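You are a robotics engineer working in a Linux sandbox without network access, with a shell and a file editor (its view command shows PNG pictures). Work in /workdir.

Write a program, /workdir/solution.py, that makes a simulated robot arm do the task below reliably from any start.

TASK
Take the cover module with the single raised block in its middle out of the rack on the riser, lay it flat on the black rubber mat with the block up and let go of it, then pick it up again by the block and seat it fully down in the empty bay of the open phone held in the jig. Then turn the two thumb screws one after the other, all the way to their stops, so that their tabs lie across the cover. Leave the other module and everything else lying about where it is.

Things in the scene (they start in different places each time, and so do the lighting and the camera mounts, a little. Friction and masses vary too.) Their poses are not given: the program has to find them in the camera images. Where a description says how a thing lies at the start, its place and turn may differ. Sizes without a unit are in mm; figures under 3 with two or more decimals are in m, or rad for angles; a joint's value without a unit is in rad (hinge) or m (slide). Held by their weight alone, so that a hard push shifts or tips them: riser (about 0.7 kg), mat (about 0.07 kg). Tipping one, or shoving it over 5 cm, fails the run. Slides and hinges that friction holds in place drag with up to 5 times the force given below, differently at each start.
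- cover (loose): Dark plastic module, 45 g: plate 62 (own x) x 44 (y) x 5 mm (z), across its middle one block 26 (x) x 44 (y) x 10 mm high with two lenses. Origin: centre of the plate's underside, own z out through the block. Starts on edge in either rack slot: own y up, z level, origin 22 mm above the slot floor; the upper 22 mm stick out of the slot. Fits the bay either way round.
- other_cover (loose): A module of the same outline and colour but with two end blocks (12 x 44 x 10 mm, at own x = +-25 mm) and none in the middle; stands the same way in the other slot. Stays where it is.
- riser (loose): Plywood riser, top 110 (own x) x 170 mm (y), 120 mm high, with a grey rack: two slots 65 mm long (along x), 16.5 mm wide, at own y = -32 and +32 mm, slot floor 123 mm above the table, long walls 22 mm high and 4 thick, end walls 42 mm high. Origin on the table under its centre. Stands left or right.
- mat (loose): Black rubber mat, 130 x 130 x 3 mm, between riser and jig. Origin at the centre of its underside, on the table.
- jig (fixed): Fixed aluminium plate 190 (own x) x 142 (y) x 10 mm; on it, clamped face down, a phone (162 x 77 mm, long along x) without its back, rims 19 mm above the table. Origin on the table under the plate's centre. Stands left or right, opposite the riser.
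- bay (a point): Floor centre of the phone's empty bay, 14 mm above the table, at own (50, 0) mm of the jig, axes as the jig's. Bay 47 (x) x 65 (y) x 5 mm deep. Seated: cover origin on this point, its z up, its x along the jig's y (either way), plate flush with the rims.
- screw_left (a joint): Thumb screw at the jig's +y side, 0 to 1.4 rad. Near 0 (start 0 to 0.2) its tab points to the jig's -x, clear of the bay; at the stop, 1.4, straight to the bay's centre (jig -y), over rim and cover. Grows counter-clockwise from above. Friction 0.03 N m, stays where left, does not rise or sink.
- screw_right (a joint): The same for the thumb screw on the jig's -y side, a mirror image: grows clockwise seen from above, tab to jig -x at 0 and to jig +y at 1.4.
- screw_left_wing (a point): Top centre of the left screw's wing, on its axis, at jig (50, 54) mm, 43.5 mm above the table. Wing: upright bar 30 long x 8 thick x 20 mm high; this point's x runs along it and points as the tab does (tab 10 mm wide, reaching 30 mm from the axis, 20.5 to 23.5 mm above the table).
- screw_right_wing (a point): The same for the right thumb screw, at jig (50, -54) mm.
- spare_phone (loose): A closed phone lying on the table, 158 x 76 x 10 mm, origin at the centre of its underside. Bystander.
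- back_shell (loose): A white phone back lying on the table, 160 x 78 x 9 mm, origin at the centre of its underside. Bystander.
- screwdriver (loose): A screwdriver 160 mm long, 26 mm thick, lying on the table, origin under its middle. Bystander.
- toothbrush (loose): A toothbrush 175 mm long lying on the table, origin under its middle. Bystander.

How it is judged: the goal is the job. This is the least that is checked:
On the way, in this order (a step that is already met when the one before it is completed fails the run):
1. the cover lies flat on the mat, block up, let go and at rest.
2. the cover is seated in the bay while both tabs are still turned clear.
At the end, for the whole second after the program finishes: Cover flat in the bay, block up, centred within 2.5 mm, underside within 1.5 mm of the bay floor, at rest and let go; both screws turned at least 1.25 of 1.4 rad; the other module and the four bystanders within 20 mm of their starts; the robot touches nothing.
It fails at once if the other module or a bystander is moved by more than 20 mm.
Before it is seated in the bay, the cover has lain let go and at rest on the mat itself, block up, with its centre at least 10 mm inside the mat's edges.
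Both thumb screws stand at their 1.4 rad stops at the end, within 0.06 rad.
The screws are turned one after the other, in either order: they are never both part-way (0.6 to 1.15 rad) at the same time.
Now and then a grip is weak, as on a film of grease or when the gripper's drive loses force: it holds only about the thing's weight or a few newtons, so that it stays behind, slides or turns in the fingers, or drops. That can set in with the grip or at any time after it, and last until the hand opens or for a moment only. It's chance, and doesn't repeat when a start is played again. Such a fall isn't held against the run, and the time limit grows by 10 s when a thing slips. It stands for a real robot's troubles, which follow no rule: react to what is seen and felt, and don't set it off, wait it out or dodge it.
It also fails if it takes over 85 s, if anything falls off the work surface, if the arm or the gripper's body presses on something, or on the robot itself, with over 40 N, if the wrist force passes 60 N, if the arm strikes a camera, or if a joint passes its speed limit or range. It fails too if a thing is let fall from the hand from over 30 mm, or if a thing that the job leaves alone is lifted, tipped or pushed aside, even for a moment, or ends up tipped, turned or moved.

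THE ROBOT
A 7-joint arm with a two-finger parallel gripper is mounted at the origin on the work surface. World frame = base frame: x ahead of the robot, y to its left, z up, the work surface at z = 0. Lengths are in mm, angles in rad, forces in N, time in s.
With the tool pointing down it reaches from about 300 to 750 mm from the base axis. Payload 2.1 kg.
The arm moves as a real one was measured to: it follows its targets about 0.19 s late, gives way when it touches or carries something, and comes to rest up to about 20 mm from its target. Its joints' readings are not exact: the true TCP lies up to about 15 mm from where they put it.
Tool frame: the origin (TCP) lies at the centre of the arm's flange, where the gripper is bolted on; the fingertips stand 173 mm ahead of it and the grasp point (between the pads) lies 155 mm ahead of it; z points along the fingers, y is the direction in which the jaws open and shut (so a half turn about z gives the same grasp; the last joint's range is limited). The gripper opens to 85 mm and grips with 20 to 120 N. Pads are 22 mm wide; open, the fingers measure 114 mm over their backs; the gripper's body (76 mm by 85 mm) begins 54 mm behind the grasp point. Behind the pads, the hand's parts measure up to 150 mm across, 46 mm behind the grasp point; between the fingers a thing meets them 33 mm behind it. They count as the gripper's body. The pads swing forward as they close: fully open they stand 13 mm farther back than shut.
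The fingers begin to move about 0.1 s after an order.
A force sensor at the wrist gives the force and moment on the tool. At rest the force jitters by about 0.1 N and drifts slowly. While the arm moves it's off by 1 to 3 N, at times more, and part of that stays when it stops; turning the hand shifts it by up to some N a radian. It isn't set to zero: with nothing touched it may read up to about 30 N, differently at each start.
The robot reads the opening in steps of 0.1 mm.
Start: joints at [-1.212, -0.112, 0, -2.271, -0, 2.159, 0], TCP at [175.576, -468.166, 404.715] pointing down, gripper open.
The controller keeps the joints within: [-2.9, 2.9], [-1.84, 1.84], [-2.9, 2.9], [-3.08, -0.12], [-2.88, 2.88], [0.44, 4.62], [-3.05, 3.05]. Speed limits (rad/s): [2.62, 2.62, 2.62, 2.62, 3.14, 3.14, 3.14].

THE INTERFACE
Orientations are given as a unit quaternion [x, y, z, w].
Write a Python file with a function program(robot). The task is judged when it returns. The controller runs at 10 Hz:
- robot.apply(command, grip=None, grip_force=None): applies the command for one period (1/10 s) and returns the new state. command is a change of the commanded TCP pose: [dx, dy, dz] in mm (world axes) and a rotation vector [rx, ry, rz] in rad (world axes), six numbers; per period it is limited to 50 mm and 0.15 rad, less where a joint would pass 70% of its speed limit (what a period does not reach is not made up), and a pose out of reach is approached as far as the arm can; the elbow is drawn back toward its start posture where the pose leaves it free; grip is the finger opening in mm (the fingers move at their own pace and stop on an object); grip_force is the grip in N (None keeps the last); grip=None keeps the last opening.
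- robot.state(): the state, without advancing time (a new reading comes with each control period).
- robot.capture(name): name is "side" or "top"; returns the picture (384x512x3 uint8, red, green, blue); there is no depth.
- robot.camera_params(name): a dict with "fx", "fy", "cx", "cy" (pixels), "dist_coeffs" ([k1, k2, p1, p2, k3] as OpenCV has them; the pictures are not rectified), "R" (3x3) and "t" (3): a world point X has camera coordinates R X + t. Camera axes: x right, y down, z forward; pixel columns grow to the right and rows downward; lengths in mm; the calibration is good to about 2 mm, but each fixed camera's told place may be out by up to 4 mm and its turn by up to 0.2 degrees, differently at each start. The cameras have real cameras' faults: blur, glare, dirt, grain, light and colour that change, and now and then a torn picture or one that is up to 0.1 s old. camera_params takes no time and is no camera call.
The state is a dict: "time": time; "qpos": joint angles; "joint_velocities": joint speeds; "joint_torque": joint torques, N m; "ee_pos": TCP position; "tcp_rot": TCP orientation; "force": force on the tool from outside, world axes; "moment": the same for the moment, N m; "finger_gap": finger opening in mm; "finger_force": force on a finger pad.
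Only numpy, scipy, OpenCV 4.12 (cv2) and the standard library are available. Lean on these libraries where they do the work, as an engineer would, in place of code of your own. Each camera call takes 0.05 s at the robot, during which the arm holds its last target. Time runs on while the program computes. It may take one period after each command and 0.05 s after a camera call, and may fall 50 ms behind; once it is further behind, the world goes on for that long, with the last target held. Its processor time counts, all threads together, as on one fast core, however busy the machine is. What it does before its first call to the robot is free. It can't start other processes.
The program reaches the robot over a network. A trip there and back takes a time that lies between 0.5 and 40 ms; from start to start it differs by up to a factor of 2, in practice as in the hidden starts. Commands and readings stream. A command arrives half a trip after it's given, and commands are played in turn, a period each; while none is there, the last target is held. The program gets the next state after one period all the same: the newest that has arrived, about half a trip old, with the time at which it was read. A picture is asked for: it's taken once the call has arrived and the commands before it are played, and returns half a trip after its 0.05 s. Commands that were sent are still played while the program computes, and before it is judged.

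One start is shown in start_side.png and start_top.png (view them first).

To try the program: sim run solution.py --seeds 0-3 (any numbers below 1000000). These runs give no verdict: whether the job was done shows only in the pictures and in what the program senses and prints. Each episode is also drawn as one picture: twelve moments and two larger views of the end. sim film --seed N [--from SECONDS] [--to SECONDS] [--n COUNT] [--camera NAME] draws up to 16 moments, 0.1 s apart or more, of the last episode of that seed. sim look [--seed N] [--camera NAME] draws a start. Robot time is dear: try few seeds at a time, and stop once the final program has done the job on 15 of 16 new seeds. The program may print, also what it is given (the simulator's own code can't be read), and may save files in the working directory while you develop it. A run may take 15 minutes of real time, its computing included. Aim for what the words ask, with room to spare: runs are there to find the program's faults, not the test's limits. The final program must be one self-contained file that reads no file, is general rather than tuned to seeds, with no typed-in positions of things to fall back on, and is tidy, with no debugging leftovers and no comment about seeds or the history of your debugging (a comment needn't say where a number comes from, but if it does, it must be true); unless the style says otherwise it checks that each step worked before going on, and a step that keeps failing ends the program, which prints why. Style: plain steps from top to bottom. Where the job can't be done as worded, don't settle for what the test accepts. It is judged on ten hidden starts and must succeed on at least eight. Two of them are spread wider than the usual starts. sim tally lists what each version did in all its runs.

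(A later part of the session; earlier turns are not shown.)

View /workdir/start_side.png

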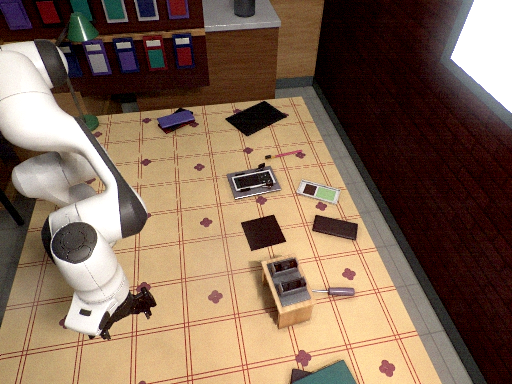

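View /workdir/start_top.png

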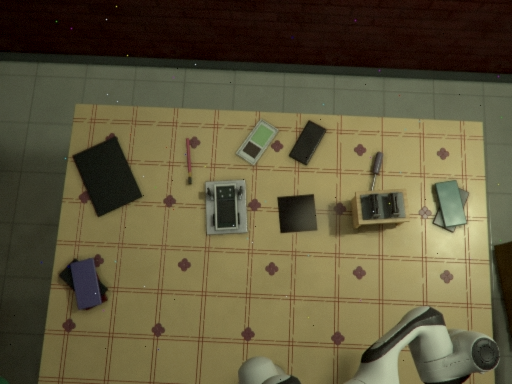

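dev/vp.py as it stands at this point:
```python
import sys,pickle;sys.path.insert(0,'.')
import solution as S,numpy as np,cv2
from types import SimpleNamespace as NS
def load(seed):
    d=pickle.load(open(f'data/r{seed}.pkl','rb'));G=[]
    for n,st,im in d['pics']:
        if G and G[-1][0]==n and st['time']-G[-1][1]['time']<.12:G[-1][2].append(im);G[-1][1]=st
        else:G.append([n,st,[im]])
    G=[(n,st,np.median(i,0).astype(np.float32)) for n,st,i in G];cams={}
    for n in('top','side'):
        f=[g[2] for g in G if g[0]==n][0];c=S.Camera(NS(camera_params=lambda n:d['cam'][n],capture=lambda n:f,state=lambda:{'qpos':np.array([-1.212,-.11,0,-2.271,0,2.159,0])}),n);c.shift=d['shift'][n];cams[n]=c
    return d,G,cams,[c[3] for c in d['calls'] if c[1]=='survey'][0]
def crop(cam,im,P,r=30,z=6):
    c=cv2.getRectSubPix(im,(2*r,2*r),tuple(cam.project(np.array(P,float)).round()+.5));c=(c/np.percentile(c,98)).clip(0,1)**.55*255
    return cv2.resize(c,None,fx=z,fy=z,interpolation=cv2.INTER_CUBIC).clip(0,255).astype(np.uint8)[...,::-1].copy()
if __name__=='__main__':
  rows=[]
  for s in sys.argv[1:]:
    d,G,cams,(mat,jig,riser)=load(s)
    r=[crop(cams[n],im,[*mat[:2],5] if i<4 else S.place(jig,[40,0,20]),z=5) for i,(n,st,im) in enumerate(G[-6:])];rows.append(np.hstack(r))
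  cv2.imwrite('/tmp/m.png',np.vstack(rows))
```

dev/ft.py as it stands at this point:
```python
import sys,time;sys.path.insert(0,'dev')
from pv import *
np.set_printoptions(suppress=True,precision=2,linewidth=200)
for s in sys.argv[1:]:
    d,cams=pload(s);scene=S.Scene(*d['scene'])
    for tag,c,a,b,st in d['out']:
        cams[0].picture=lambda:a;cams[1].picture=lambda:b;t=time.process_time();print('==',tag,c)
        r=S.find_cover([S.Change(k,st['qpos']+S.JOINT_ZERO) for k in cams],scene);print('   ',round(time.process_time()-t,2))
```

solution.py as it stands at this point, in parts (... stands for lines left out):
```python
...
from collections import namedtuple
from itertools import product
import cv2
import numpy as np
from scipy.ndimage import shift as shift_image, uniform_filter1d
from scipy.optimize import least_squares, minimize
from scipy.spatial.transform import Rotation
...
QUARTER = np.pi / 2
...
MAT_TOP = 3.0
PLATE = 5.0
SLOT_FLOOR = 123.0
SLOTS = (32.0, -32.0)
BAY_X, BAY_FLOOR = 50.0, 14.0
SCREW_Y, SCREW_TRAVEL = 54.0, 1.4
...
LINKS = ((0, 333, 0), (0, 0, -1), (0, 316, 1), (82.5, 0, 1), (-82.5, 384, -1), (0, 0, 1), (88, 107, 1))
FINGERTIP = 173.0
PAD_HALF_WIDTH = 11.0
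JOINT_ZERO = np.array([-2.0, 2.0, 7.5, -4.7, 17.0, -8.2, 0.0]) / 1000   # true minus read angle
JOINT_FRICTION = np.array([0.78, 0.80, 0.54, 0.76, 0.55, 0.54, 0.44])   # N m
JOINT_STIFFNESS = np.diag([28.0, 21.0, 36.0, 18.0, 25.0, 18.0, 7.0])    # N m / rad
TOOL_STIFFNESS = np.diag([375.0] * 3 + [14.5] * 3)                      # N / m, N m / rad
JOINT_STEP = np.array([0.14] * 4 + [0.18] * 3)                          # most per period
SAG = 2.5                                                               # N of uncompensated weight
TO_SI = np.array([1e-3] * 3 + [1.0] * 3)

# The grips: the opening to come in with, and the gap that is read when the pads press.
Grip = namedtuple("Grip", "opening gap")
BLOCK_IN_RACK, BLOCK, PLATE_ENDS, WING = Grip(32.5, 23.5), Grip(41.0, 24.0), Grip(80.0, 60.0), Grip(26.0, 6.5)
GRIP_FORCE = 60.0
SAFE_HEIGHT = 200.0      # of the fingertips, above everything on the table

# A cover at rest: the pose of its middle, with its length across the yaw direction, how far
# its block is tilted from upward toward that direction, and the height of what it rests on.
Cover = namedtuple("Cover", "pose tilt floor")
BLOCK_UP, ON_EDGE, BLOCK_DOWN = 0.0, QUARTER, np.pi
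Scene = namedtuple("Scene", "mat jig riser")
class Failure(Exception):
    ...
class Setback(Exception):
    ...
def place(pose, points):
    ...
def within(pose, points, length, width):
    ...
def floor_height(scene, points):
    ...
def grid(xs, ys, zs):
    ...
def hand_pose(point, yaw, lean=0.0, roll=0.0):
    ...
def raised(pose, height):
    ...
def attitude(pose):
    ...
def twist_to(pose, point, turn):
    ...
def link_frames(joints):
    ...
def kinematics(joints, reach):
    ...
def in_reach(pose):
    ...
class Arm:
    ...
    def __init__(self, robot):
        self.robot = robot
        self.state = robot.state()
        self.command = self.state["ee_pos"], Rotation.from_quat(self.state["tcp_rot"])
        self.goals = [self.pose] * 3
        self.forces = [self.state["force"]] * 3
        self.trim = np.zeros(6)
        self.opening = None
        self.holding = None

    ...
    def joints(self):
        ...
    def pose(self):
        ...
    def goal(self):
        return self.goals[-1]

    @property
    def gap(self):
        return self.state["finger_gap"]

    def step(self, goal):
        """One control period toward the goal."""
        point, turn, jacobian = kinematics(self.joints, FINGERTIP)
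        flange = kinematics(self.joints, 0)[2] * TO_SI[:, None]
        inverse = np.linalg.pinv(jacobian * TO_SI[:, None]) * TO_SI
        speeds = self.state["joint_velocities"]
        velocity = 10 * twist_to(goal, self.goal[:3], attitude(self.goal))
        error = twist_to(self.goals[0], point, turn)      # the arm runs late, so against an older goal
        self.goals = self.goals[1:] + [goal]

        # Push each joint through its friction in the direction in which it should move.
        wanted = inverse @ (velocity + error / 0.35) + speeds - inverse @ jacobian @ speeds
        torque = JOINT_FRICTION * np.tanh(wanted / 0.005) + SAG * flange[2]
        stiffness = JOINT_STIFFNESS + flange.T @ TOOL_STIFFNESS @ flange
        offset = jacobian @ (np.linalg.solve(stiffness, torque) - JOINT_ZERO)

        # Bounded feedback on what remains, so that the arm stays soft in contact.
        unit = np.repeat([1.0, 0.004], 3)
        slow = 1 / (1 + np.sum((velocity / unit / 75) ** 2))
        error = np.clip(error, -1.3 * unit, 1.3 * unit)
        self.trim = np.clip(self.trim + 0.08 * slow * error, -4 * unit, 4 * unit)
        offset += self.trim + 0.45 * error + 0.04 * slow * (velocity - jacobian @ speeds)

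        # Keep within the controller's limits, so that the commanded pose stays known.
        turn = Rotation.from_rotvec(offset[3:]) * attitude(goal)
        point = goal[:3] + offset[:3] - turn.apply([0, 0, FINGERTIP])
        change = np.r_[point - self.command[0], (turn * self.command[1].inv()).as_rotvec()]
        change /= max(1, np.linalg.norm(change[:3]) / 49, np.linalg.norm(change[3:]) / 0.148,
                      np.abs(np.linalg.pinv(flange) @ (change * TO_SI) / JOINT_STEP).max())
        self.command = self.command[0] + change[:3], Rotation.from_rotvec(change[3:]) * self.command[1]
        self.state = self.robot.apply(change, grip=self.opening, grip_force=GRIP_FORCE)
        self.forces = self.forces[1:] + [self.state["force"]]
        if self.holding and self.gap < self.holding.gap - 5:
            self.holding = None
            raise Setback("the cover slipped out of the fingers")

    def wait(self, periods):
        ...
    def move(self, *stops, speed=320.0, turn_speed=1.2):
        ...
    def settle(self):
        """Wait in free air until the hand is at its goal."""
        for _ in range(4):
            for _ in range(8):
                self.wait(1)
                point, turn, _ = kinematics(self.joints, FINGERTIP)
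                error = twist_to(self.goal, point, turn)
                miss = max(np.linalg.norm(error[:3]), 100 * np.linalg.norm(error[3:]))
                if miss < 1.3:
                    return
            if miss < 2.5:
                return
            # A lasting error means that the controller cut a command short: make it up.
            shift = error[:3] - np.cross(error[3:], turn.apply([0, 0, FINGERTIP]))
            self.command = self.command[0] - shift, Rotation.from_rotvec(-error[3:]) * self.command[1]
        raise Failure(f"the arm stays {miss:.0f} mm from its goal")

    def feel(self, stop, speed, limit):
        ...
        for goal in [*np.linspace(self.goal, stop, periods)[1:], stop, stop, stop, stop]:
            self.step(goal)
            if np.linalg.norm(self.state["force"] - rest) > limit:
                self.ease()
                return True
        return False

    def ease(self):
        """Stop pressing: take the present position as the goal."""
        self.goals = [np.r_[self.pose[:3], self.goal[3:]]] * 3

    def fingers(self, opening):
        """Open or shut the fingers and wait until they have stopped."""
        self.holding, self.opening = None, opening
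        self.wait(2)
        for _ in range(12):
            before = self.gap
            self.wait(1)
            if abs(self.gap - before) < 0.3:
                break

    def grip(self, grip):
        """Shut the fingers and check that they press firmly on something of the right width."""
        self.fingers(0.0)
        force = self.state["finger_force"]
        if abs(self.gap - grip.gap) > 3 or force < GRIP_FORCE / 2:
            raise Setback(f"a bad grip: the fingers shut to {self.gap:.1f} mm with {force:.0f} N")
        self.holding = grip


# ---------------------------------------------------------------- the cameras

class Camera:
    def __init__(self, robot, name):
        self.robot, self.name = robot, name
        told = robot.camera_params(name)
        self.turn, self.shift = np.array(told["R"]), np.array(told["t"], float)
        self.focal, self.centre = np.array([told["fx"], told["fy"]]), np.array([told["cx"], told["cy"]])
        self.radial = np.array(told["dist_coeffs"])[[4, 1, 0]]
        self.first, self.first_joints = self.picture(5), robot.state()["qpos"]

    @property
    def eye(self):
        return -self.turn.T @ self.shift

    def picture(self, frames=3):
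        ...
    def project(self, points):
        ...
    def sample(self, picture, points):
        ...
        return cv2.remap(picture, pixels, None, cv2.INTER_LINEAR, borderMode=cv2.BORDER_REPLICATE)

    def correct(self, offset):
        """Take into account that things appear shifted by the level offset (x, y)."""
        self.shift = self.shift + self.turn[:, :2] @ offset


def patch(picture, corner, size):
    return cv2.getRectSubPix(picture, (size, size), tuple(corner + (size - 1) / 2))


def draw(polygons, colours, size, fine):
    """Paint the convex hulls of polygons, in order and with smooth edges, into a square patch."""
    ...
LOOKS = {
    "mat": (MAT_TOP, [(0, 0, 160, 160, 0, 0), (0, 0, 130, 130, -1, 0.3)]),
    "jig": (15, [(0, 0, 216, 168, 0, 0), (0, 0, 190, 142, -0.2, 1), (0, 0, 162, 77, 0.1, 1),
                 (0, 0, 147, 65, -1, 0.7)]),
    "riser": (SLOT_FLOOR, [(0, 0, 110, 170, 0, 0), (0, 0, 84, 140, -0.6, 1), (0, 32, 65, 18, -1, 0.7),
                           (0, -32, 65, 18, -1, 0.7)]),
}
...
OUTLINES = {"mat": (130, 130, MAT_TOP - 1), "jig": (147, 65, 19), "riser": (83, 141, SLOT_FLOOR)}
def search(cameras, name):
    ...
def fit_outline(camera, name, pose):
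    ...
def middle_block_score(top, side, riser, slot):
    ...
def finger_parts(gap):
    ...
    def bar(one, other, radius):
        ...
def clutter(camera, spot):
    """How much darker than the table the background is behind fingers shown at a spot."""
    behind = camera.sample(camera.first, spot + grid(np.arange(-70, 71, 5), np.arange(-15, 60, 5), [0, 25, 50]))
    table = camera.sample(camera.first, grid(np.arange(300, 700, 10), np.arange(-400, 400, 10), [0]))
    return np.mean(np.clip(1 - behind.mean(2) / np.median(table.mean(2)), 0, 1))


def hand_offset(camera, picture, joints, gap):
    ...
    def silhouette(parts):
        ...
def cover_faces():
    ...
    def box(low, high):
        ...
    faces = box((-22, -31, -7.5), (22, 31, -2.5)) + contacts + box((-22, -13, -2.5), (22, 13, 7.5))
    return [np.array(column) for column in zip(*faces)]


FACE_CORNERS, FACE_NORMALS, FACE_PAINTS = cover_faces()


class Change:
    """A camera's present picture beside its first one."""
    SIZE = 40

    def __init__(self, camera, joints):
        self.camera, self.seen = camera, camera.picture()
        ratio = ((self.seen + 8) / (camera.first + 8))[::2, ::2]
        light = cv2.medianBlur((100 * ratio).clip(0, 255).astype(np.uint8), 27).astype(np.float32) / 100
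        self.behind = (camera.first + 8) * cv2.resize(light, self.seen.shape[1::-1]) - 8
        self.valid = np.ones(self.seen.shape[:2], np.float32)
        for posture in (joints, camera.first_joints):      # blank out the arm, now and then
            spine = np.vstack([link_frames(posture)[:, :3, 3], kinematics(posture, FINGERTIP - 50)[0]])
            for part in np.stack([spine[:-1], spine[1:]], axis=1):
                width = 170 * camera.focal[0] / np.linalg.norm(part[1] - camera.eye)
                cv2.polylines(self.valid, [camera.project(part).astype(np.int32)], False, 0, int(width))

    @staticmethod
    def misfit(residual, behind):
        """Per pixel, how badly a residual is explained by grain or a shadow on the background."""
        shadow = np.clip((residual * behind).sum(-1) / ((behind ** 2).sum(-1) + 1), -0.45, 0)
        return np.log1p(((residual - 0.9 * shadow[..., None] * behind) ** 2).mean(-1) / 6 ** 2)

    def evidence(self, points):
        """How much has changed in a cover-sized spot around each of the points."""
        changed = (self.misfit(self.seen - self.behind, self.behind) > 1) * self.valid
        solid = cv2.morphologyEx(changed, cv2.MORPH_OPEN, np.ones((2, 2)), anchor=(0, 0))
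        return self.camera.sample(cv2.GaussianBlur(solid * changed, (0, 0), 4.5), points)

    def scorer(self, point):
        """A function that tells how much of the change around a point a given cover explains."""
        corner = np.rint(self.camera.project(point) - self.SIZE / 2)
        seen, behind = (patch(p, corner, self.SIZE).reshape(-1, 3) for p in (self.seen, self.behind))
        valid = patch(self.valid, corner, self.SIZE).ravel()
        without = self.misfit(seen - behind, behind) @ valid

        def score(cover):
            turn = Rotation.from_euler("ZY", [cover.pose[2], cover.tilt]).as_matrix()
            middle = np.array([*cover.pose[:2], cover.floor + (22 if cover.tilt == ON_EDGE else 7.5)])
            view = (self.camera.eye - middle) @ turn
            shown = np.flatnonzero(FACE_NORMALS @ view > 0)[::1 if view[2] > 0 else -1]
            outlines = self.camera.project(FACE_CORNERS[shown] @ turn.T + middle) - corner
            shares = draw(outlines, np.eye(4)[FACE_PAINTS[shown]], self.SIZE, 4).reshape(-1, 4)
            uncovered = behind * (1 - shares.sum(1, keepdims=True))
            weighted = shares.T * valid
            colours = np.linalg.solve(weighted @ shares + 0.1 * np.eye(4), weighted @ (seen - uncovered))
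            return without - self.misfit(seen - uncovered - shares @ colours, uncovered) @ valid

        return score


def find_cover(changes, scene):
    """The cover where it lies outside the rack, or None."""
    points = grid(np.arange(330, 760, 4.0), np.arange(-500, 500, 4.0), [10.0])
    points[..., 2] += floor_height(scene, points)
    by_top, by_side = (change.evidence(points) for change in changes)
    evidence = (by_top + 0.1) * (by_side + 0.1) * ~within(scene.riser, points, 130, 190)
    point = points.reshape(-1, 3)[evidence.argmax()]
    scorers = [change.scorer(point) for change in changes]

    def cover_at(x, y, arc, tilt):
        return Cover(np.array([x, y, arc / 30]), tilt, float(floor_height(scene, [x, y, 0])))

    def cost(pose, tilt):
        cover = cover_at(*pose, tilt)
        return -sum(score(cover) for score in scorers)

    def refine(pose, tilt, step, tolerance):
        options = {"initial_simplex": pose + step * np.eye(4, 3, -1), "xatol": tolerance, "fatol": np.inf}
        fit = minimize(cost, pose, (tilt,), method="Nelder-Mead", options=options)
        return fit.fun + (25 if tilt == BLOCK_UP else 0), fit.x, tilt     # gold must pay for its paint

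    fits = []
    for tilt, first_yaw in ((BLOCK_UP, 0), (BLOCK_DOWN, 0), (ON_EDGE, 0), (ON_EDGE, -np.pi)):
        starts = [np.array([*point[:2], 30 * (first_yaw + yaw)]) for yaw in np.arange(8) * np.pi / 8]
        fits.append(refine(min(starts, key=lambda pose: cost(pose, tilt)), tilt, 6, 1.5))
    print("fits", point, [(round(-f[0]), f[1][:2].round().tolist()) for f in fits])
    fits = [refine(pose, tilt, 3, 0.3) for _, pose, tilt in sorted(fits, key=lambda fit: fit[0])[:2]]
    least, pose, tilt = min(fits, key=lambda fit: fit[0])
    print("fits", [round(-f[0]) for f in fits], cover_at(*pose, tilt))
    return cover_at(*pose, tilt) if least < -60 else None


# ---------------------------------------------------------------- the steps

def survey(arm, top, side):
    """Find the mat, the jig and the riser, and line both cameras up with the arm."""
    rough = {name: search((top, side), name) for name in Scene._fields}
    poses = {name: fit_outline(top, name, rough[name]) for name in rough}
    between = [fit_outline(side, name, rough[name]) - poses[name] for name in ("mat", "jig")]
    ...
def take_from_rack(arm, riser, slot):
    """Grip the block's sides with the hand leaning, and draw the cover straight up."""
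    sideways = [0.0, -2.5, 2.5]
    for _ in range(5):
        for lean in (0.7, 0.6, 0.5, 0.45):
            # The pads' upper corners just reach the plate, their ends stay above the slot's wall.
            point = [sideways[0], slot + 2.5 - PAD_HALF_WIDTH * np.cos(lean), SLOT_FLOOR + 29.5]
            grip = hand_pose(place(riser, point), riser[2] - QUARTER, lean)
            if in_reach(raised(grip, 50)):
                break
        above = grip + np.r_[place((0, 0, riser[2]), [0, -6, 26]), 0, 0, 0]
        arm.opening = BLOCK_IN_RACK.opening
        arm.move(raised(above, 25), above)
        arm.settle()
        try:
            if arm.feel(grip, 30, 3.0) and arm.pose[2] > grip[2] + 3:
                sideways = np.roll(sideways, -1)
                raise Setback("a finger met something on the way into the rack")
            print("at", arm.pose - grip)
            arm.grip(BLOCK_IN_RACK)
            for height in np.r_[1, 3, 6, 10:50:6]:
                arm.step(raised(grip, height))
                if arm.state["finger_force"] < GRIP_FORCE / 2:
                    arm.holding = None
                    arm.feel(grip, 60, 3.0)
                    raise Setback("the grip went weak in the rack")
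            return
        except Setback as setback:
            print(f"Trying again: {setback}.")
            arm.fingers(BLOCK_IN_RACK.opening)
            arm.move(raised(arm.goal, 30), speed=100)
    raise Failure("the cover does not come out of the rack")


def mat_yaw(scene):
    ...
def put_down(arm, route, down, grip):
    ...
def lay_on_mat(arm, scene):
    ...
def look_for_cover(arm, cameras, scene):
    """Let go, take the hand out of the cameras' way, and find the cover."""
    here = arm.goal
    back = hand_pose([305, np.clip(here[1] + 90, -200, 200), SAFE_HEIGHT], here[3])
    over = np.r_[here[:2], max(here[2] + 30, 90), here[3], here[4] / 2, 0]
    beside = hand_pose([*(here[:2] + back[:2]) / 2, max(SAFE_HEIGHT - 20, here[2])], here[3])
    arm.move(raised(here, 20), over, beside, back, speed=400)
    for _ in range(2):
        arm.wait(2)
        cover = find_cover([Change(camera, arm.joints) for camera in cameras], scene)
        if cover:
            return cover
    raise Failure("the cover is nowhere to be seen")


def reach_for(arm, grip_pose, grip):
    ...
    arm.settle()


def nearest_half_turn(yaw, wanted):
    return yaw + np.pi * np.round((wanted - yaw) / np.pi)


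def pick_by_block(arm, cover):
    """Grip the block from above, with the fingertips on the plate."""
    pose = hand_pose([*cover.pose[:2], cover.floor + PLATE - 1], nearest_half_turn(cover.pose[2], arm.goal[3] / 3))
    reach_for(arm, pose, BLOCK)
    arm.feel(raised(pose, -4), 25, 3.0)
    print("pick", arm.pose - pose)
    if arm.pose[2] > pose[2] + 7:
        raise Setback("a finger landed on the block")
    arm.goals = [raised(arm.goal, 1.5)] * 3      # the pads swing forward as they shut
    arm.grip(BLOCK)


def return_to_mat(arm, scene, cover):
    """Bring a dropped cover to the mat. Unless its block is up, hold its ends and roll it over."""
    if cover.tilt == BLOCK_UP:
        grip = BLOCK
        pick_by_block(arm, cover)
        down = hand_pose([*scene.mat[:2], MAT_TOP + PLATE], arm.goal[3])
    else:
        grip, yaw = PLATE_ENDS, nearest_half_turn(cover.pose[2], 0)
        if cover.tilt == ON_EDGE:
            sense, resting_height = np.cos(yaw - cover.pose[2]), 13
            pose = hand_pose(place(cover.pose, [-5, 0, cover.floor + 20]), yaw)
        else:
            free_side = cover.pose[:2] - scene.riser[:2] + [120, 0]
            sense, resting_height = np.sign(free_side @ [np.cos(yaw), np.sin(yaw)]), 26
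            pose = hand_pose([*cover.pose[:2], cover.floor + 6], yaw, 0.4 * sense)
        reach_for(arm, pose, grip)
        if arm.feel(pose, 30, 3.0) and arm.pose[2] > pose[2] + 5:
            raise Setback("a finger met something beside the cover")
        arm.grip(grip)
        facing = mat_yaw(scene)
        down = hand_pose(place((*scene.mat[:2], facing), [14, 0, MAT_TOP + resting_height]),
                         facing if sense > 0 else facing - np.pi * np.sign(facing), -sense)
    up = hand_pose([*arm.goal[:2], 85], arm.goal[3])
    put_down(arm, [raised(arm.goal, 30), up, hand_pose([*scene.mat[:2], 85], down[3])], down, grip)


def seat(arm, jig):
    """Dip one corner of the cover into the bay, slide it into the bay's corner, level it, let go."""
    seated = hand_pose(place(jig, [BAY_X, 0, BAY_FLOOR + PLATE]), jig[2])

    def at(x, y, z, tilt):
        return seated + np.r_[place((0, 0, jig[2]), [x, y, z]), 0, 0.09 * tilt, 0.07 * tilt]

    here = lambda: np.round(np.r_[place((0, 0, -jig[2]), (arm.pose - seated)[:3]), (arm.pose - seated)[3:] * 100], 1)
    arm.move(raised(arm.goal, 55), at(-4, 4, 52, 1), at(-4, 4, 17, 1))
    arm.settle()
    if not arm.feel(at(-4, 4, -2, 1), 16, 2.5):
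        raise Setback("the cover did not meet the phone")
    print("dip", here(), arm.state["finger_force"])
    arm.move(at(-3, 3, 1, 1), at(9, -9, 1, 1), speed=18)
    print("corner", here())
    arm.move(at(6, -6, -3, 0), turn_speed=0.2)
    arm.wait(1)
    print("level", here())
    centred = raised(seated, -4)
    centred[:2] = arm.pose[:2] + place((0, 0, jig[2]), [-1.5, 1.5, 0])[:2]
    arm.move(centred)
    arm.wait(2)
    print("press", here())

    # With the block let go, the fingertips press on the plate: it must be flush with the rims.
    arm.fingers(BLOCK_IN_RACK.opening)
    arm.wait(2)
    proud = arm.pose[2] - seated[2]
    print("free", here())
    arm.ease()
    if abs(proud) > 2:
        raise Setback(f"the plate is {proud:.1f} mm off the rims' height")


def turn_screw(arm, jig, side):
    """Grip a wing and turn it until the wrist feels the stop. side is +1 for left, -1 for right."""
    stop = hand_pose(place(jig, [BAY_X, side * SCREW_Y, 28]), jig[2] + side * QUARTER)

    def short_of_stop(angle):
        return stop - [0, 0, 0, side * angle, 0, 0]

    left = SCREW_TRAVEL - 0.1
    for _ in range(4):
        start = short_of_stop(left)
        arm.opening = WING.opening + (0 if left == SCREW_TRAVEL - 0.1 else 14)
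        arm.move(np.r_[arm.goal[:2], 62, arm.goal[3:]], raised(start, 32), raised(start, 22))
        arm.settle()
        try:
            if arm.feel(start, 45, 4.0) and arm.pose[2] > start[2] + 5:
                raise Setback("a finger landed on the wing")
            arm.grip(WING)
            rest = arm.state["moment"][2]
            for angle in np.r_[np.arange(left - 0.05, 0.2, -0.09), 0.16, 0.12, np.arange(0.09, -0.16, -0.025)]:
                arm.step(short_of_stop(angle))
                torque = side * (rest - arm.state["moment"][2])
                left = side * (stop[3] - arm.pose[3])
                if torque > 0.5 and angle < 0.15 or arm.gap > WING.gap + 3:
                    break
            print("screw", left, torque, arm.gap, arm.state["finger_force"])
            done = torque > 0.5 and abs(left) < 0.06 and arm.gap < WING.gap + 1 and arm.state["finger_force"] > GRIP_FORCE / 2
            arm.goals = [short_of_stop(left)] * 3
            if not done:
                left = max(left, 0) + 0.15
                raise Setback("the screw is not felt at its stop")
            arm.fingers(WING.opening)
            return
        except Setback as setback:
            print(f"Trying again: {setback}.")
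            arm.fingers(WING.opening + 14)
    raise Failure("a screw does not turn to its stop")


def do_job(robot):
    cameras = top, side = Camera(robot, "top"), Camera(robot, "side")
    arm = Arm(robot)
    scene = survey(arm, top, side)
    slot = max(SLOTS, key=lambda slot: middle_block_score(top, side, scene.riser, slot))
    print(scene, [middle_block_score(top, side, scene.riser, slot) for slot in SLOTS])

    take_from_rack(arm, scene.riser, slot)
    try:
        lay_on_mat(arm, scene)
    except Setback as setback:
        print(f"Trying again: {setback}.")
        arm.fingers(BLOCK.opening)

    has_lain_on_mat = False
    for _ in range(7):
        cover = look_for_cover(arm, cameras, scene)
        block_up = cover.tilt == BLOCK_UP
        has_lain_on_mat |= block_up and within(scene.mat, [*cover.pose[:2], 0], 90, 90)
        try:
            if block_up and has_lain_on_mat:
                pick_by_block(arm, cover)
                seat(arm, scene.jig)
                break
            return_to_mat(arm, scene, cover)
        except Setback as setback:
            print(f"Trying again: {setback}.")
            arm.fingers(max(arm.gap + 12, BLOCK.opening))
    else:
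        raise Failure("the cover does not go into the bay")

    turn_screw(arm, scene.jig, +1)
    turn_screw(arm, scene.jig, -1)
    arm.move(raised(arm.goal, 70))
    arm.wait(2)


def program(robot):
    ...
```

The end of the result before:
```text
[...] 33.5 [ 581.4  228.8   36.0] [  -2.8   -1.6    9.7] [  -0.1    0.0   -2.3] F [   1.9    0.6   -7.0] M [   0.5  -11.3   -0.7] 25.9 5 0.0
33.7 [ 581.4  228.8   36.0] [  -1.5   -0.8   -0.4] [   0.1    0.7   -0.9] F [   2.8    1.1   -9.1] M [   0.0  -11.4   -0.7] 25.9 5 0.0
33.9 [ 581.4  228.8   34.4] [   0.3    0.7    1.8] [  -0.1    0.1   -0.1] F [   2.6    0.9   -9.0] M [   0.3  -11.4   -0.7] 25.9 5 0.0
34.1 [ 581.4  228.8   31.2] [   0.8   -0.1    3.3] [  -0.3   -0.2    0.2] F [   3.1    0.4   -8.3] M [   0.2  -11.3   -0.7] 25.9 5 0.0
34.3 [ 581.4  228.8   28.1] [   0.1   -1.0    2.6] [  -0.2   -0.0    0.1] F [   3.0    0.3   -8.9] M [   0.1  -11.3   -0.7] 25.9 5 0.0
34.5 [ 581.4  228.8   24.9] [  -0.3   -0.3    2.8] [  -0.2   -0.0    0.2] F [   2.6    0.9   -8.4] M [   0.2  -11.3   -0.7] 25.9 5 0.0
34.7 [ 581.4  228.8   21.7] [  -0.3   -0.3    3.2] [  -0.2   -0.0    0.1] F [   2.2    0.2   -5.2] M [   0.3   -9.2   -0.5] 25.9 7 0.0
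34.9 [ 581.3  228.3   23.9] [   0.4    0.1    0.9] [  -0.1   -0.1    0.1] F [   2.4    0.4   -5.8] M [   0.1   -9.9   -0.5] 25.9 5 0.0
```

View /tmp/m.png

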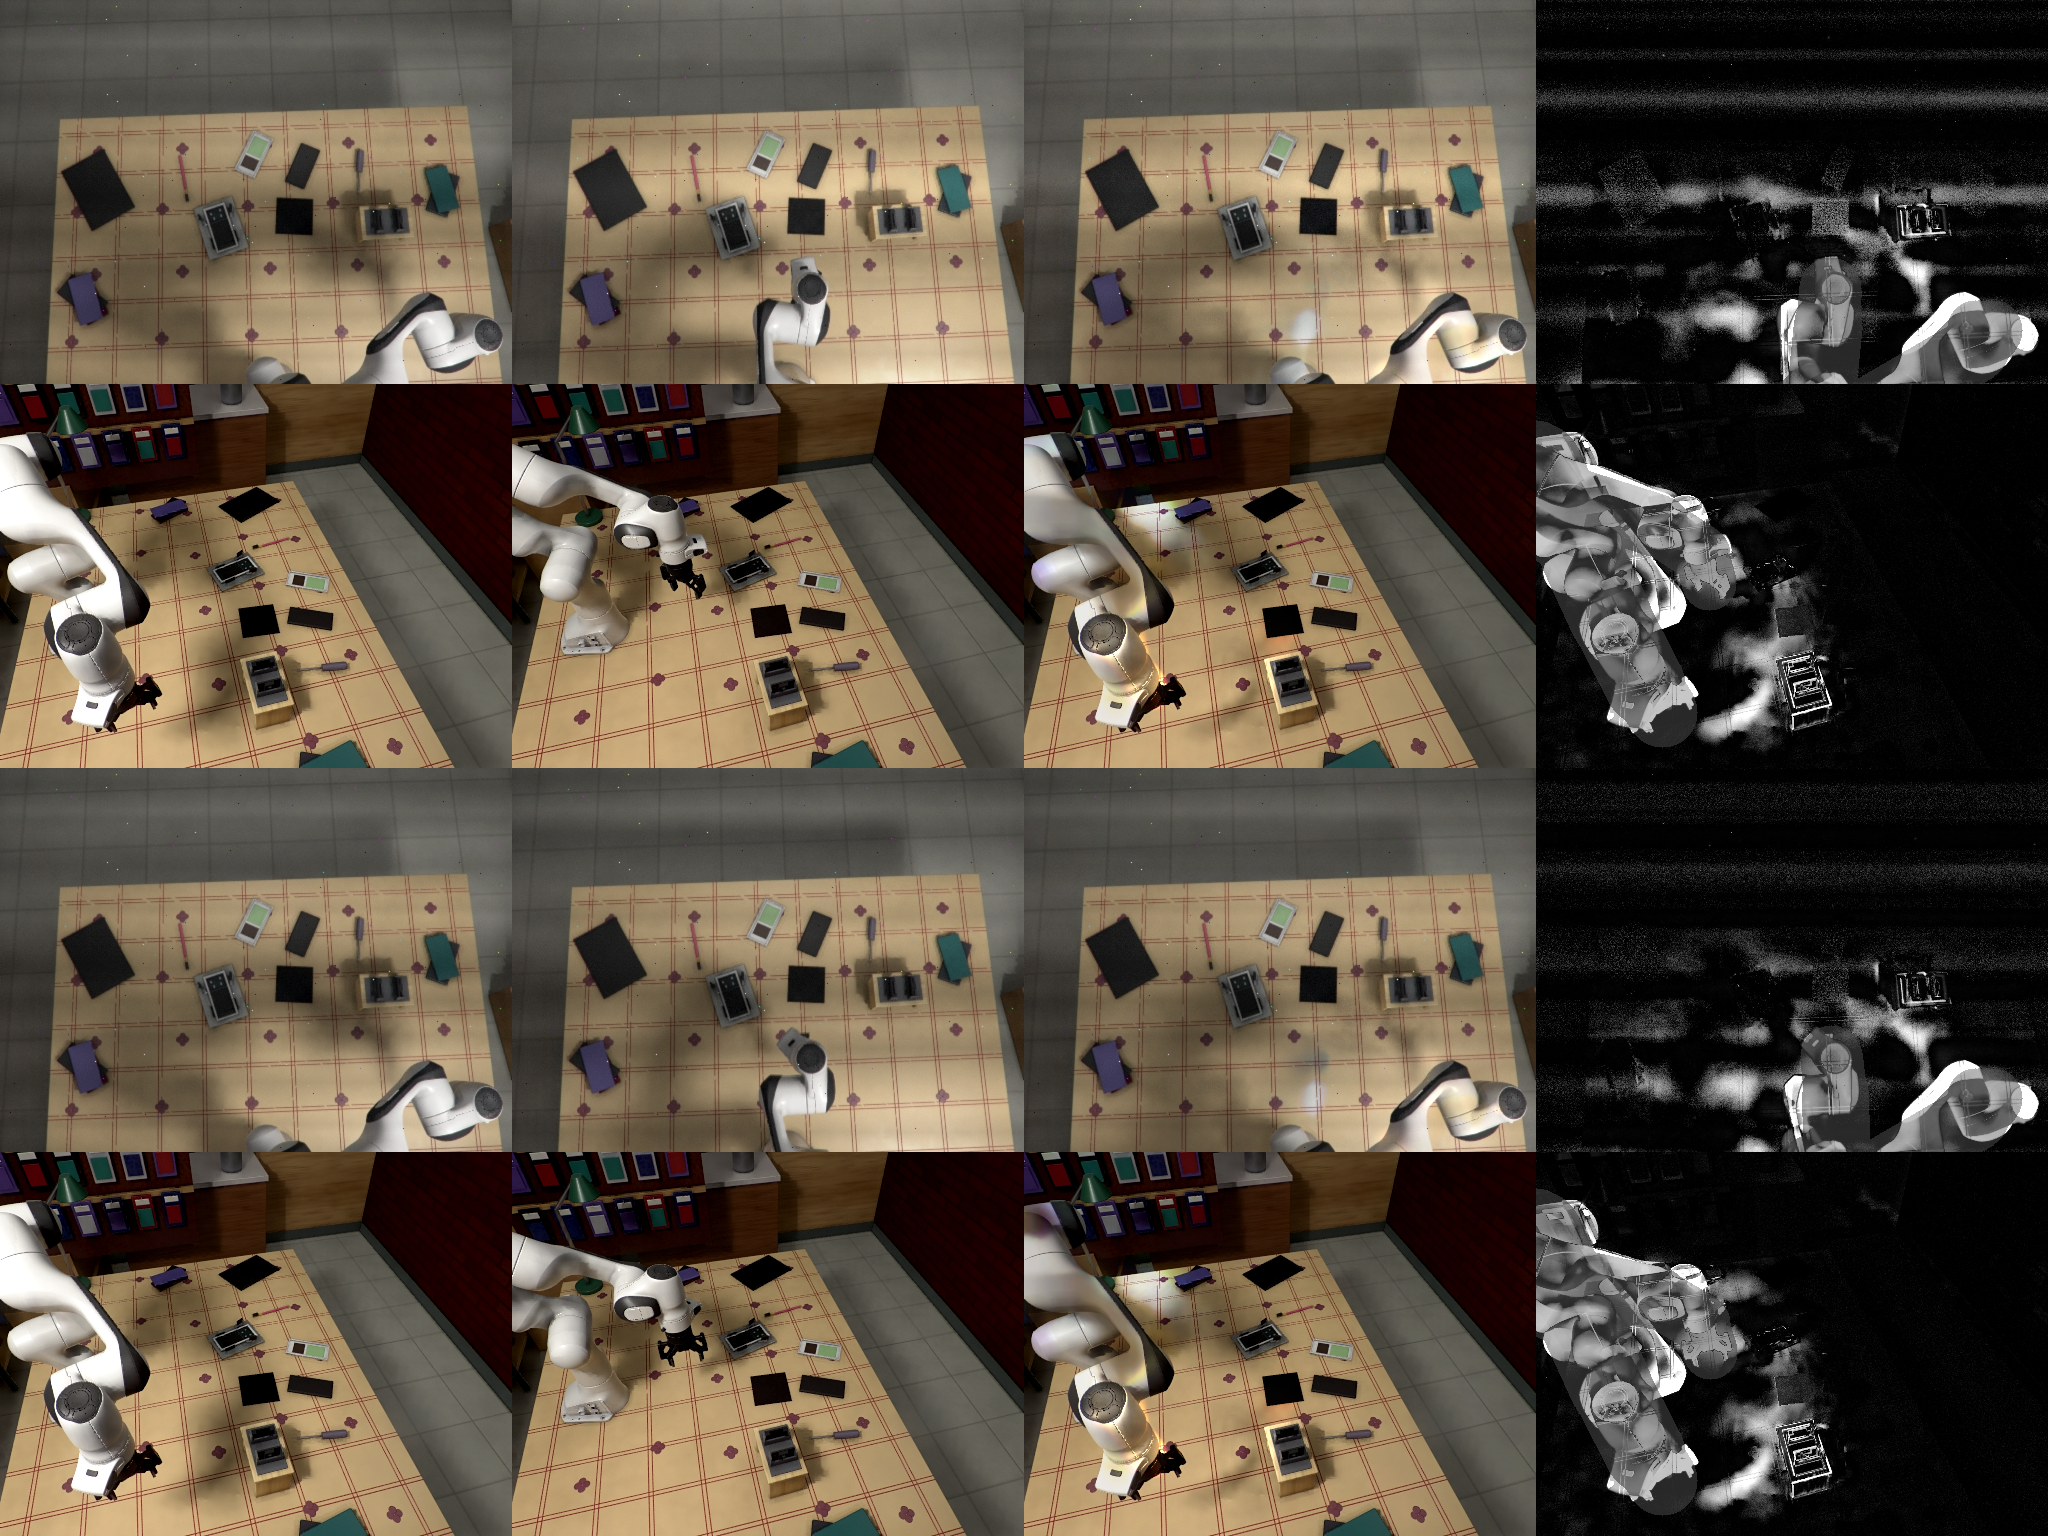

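```bash
cd /workdir; python3 - <<'E'
s=open('solution.py').read()
def rep(a,b,n=1):
    global s
    assert s.count(a)>=1,a
    s=s.replace(a,b)
def between(a,b,new):
    global s
    i=s.index(a);j=s.index(b,i);s=s[:i]+new+s[j:]
between('class Change:','def find_cover','''class Change:
    """A camera's present picture beside its first one."""
    SIZE = 40

    def __init__(self, camera, joints):
        self.camera, self.seen = camera, camera.picture()
        self.table = table_level(camera, self.seen)
        ratio = ((self.seen + 8) / (camera.first + 8))[::2, ::2]
        light = cv2.medianBlur((100 * ratio).clip(0, 255).astype(np.uint8), 27).astype(np.float32) / 100
        self.behind = (camera.first + 8) * cv2.resize(light, self.seen.shape[1::-1]) - 8
        self.valid = np.ones(self.seen.shape[:2], np.float32)
        for posture in (joints, camera.first_joints):      # blank out the arm, now and then
            spine = np.vstack([link_frames(posture)[:, :3, 3], kinematics(posture, FINGERTIP - 50)[0]])
            for part in np.stack([spine[:-1], spine[1:]], axis=1):
                width = 180 * camera.focal[0] / np.linalg.norm(part[1] - camera.eye)
                cv2.polylines(self.valid, [camera.project(part).astype(np.int32)], False, 0, int(width))

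    def misfit(self, residual, behind):
        """Per pixel, how badly a residual is explained by grain or by shadows that come and go."""
        level = behind.mean(-1)
        most = np.clip(3 * level / self.table - 1, 0, 1)
        gain = np.clip((residual * behind).sum(-1) / ((behind ** 2).sum(-1) + 1), -0.45, most)
        return np.log1p(((residual - 0.9 * gain[..., None] * behind) ** 2).mean(-1) / (5 + 0.04 * level) ** 2)

    def evidence(self, points):
        """How much has changed in a cover-sized spot around each of the points."""
        changed = self.misfit(self.seen - self.behind, self.behind)
        changed = np.clip(changed - 0.7, 0, 1) * self.valid * (self.seen.mean(2) < self.table)
        return self.camera.sample(cv2.GaussianBlur(changed, (0, 0), 4.5), points)

    def scorer(self, point):
        """A function that tells how much of the change around a point a given cover explains."""
        corner = np.rint(self.camera.project(point) - self.SIZE / 2)
        seen, behind = (patch(p, corner, self.SIZE).reshape(-1, 3) for p in (self.seen, self.behind))
        valid = patch(self.valid, corner, self.SIZE).ravel()
        without = self.misfit(seen - behind, behind) @ valid

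        def score(cover):
            turn = Rotation.from_euler("ZY", [cover.pose[2], cover.tilt]).as_matrix()
            middle = np.array([*cover.pose[:2], cover.floor + (22 if cover.tilt == ON_EDGE else 7.5)])
            view = (self.camera.eye - middle) @ turn
            shown = np.flatnonzero(FACE_NORMALS @ view > 0)[::1 if view[2] > 0 else -1]
            outlines = self.camera.project(FACE_CORNERS[shown] @ turn.T + middle) - corner
            shares = draw(outlines, np.eye(4)[FACE_PAINTS[shown]], self.SIZE, 4).reshape(-1, 4)
            uncovered = behind * (1 - shares.sum(1, keepdims=True))
            weighted = shares.T * valid
            colours = np.linalg.solve(weighted @ shares + 0.1 * np.eye(4), weighted @ (seen - uncovered))
            colours[:3] = colours[:3].clip(0, 0.8 * self.table)
            return without - self.misfit(seen - uncovered - shares @ colours, behind) @ valid

        return score


''')
between('def find_cover','# ---------------------------------------------------------------- the steps','''def fit_cover(changes, scene, point):
    """The resting cover that best explains the change around a point, and its score."""
    scorers = [change.scorer(point) for change in changes]

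    def cover_at(x, y, arc, tilt):
        return Cover(np.array([x, y, arc / 30]), tilt, float(floor_height(scene, [x, y, 0])))

    def cost(pose, tilt):
        cover = cover_at(*pose, tilt)
        return (20 if tilt == BLOCK_UP else 0) - sum(score(cover) for score in scorers)   # gold is an extra paint

    def refine(pose, tilt, step, tolerance):
        options = {"initial_simplex": pose + step * np.eye(4, 3, -1), "xatol": tolerance, "fatol": np.inf}
        fit = minimize(cost, pose, (tilt,), method="Nelder-Mead", options=options)
        return fit.fun, fit.x, tilt

    fits = []
    for tilt, first_yaw in ((BLOCK_UP, 0), (BLOCK_DOWN, 0), (ON_EDGE, 0), (ON_EDGE, -np.pi)):
        starts = [np.array([*point[:2], 30 * (first_yaw + yaw)]) for yaw in np.arange(8) * np.pi / 8]
        fits.append(refine(min(starts, key=lambda pose: cost(pose, tilt)), tilt, 6, 1.5))
    fits = [refine(pose, tilt, 3, 0.3) for _, pose, tilt in sorted(fits, key=lambda fit: fit[0])[:2]]
    least, pose, tilt = min(fits, key=lambda fit: fit[0])
    print("fits", point, [round(-f[0]) for f in fits], cover_at(*pose, tilt))
    return cover_at(*pose, tilt), -least


def find_cover(changes, scene, near):
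    """The cover where it lies off the riser, or None. Places close to `near` are tried first."""
    points = grid(np.arange(330, 760, 4.0), np.arange(-500, 500, 4.0), [10.0])
    points[..., 2] += floor_height(scene, points)
    by_top, by_side = (change.evidence(points) for change in changes)
    evidence = (by_top + 0.1) * (by_side + 0.1) * ~within(scene.riser, points, 130, 190)
    evidence /= 1 + np.sum((points[..., :2] - near) ** 2, axis=-1) / 150 ** 2
    for _ in range(3):
        point = points.reshape(-1, 3)[evidence.argmax()]
        cover, score = fit_cover(changes, scene, point)
        if score > 70:
            return cover
        evidence[np.linalg.norm(points - point, axis=-1) < 45] = 0
    return None


''')
rep('''    table = camera.sample(camera.first, grid(np.arange(300, 700, 10), np.arange(-400, 400, 10), [0]))
    return np.mean(np.clip(1 - behind.mean(2) / np.median(table.mean(2)), 0, 1))''','''    return np.mean(np.clip(1 - behind.mean(2) / table_level(camera, camera.first), 0, 1))''')
rep('''def patch(''','''def table_level(camera, picture):
    """The usual brightness of the table in front of the robot."""
    return np.median(camera.sample(picture, grid(np.arange(300, 700, 10), np.arange(-400, 400, 10), [0])).mean(2))


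def patch(''')
rep("for camera in cameras], scene)","for camera in cameras], scene, here[:2])")
rep("Grip(26.0, 6.5)","Grip(36.0, 6.5)")
rep('"the cover slipped out of the fingers"','"the fingers lost what they held"')
rep('''    def ease(self):
        """Stop pressing: take the present position as the goal."""
        self.goals = [np.r_[self.pose[:3], self.goal[3:]]] * 3
''','''    def ease(self):
        """Stop pressing: take the present position as the goal."""
        self.goals = [np.r_[self.pose[:3], self.goal[3:]]] * 3
        self.trim = self.free_trim
''')
rep("self.trim = np.zeros(6)","self.trim = self.free_trim = np.zeros(6)")
rep('''                if miss < 1.3:
                    return
            if miss < 2.5:
                return
''','''                if miss < 1.3:
                    break
            if miss < 2.5:
                self.free_trim = self.trim
                return
''')
between('    def grip(self','# ---------------------------------------------------------------- the cameras','''    def grip(self, grip):
        """Shut the fingers and check that they press firmly on something of the right width."""
        self.fingers(0.0)
        if abs(self.gap - grip.gap) > 3 or not self.firm:
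            raise Setback(f"the fingers shut to {self.gap:.1f} mm with {self.state['finger_force']:.0f} N")
        self.holding = grip

    def lift(self, height):
        """Lift straight up. If the grip weakens on the way, put the thing back."""
        start = self.goal
        for rise in np.r_[1, 3, 6, 10:height:6, height]:
            self.step(raised(start, rise))
            if not self.firm:
                self.holding = None
                self.feel(start, 50, 3.0)
                raise Setback("the grip went weak")


''')
rep('''    def step(self, goal):''','''    @property
    def firm(self):
        return self.state["finger_force"] > GRIP_FORCE / 2

    def step(self, goal):''')
between('''            print("at", arm.pose - grip)''','''            return
        except Setback as setback:
            print(f"Trying again: {setback}.")
            arm.fingers(BLOCK_IN''','''            arm.wait(1)
            print("at", arm.pose - grip)
            arm.grip(BLOCK_IN_RACK)
            arm.lift(46)
''')
rep("[0, -6, 26]","[0, -10, 26]");rep("slot + 2.5 - PAD","slot + 3 - PAD")
between('def pick_by_block','def return_to_mat','''def pick_by_block(arm, cover):
    """Grip the block from above, with the fingertips on the plate, and lift it."""
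    pose = hand_pose([*cover.pose[:2], cover.floor + PLATE - 1], nearest_half_turn(cover.pose[2], arm.goal[3] / 3))
    reach_for(arm, pose, BLOCK)
    for tries_left in (2, 1, 0):
        arm.feel(raised(pose, -4), 25, 3.0)
        print("pick", arm.pose - pose)
        if arm.pose[2] > pose[2] + 8:
            raise Setback("a finger landed on the block")
        arm.goals = [raised(arm.goal, 1.5)] * 3      # the pads swing forward as they shut
        try:
            arm.grip(BLOCK)
            arm.lift(16)
            return
        except Setback as setback:
            if not tries_left or arm.gap < BLOCK.gap - 3:
                raise
            print(f"Gripping again: {setback}.")
            arm.fingers(BLOCK.opening)
            arm.move(raised(pose, 6))
            arm.wait(2)


''')
rep("        arm.grip(grip)\n","        arm.grip(grip)\n        arm.lift(16)\n")
between('    arm.move(raised(arm.goal, 55), at(','def turn_screw','''    arm.move(np.r_[arm.goal[:2], 68, arm.goal[3:]], at(-4, 4, 52, 1), at(-4, 4, 17, 1))
    arm.settle()
    if not arm.feel(at(-4, 4, -2, 1), 16, 2.5):
        raise Setback("the cover did not meet the phone")
    print("dip", here(), arm.state["finger_force"])
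    arm.move(at(-3, 3, 1, 1), at(10, -10, 1, 1), speed=20)
    print("corner", here())
    arm.move(at(7, -7, -3, 0), turn_speed=0.2)
    arm.wait(1)
    print("level", here())

    # Back off the two walls by the bay's play, just clear of the floor, and press down.
    arm.ease()
    centred = arm.goal + np.r_[place((0, 0, jig[2]), [-1.7, 1.7, 1]), 0, 0, 0]
    arm.move(centred)
    arm.wait(1)
    print("centre", here())
    arm.move(np.r_[centred[:2], seated[2] - 6, centred[3:]])
    print("press", here())

    # With the block let go, the fingertips rest on the plate: it must be flush with the rims.
    arm.fingers(BLOCK.opening)
    arm.wait(2)
    proud = arm.pose[2] + 1 - seated[2]      # the opened pads stand 1 mm back
    print("free", here())
    arm.ease()
    if not -2.5 < proud < 1.7:
        raise Setback(f"the plate is {proud:.1f} mm off the rims' height")


''')
between('    left = SCREW_TRAVEL - 0.1','def do_job','''    left = SCREW_TRAVEL - 0.1
    for _ in range(4):
        start = short_of_stop(left)
        arm.move(np.r_[arm.goal[:2], 64, arm.goal[3:]], raised(start, 32), raised(start, 22))
        arm.settle()
        try:
            if arm.feel(start, 45, 4.0) and arm.pose[2] > start[2] + 5:
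                raise Setback("a finger landed on the wing")
            arm.grip(WING)
            rest = arm.state["moment"][2]
            for angle in np.r_[left - 0.05:0.2:-0.09, 0.16, 0.12, 0.09:-0.16:-0.025]:
                arm.step(short_of_stop(angle))
                left = side * (stop[3] - arm.pose[3])
                at_stop = side * (rest - arm.state["moment"][2]) > 0.5 and abs(left) < 0.06
                if at_stop or arm.gap > WING.gap + 3:
                    break
            print("screw", left, side * (rest - arm.state["moment"][2]), arm.gap, arm.state["finger_force"])
            arm.goals = [short_of_stop(left)] * 3
            if not (at_stop and arm.firm and arm.gap < WING.gap + 1):
                left = max(left, 0) + 0.15
                raise Setback("the screw is not felt at its stop")
            arm.fingers(WING.opening)
            return
        except Setback as setback:
            print(f"Trying again: {setback}.")
            arm.fingers(WING.opening)
    raise Failure("a screw does not turn to its stop")


''')
rep("WING = Grip(32.5, 23.5), Grip(41.0, 24.0), Grip(80.0, 60.0), Grip(36.0, 6.5)","WING = Grip(32.5, 23.5), Grip(41.0, 24.0), Grip(80.0, 60.0), Grip(41.0, 6.5)")
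open('solution.py','w').write(s)
E
sed -i 's/for k in cams\],scene)/for k in cams],scene,c[:2]+[40,40])/' dev/ft.py
cat > dev/fr.py <<'E'
import sys,time;sys.path.insert(0,'dev')
from vp import *
np.set_printoptions(suppress=True,precision=2,linewidth=200)
for s in sys.argv[1:]:
    d,G,cams,sc=load(s);scene=S.Scene(*sc);print('==',s,scene.mat)
    for i in range(4,len(G)-1):
        if G[i][0]=='top' and G[i+1][0]=='side' and G[i][1]['time']>12:
            cams['top'].picture=lambda:G[i][2];cams['side'].picture=lambda:G[i+1][2]
            S.find_cover([S.Change(k,G[i][1]['qpos']+S.JOINT_ZERO) for k in cams.values()],scene,scene.mat[:2])
E
export OMP_NUM_THREADS=1; python3 dev/ft.py 21 20; python3 dev/fr.py 3 5 20
```

```text
== edge table [457.86 -17.01  -1.57   1.57   0.  ]
fits [458. -12.  10.] [716, 662] Cover(pose=array([459.96, -17.92,  -1.49]), tilt=1.5707963267948966, floor=0.0)
    0.37
== edge mat [602.78  26.94  -1.52   1.57   3.  ]
fits [606.  36.  13.] [361, 224] Cover(pose=array([603.86,  28.55,  -1.53]), tilt=1.5707963267948966, floor=3.0)
    0.46
== down mat [582.86 -13.61  -1.57   3.14   3.  ]
fits [586.  -8.  13.] [1151, 1041] Cover(pose=array([584.75, -11.03,   1.62]), tilt=3.141592653589793, floor=3.0)
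    0.49
== down table [457.86 -22.91   0.47   3.14   0.  ]
fits [458. -24.  10.] [1220, 1175] Cover(pose=array([456.52, -27.19,   0.5 ]), tilt=3.141592653589793, floor=0.0)
    0.58
== edge mat? [582.86   7.09   1.57   1.57   3.  ]
fits [586. -24.  13.] [837, 570] Cover(pose=array([584.15, -24.84,   1.57]), tilt=0.0, floor=3.0)
    0.56
== edge table [433.34 -68.75   1.57   1.57   0.  ]
fits [522. -76.  13.] [732, 698] Cover(pose=array([524.92, -81.35,   0.13]), tilt=3.141592653589793, floor=3.0)
    0.48
== edge mat [557.76 -89.66   0.91   1.57   3.  ]
fits [ 518. -100.   13.] [637, 594] Cover(pose=array([ 521.61, -115.83,   -0.06]), tilt=3.141592653589793, floor=3.0)
    0.47
== down mat [558.34 -72.15   1.57   3.14   3.  ]
fits [ 514. -112.   13.] [444, 413] Cover(pose=array([ 519.56, -115.9 ,   -0.04]), tilt=3.141592653589793, floor=3.0)
    0.41
== down table [433.34 -62.85   0.69   3.14   0.  ]
fits [518. -92.  13.] [568, 540] Cover(pose=array([ 526.75, -106.26,    0.23]), tilt=3.141592653589793, floor=3.0)
    0.6
== edge mat? [558.34 -92.85  -1.57   1.57   3.  ]
fits [518. -92.  13.] [634, 603] Cover(pose=array([ 519.82, -105.68,    0.05]), tilt=3.141592653589793, floor=3.0)
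    0.63
== 3 [557.67 -22.94  -0.03]
fits [562. -20.  13.] [466, 327] Cover(pose=array([558.02, -21.31,   1.79]), tilt=0.0, floor=3.0)
== 5 [588.4  -30.93   0.18]
fits [590. -32.  13.] [795, 551] Cover(pose=array([588.54, -30.36,   1.25]), tilt=0.0, floor=3.0)
== 20 [558.32 -92.85  -0.07]
fits [558. -92.  13.] [526, 345] Cover(pose=array([557.  , -93.3 ,   1.67]), tilt=0.0, floor=3.0)
fits [558. -96.  13.] [346, 175] Cover(pose=array([557.2 , -93.9 ,   1.69]), tilt=0.0, floor=3.0)
fits [554. -92.  13.] [726, 518] Cover(pose=array([556.96, -93.49,   1.68]), tilt=0.0, floor=3.0)
fits [562. -92.  13.] [443, 263] Cover(pose=array([557.89, -93.77,   1.69]), tilt=0.0, floor=3.0)
fits [558. -96.  13.] [438, 273] Cover(pose=array([557.34, -93.88,   1.71]), tilt=0.0, floor=3.0)
fits [558. -92.  13.] [678, 478] Cover(pose=array([557.2 , -93.38,   1.69]), tilt=0.0, floor=3.0)
fits [558. -96.  13.] [565, 373] Cover(pose=array([557.56, -93.9 ,   1.69]), tilt=0.0, floor=3.0)
```

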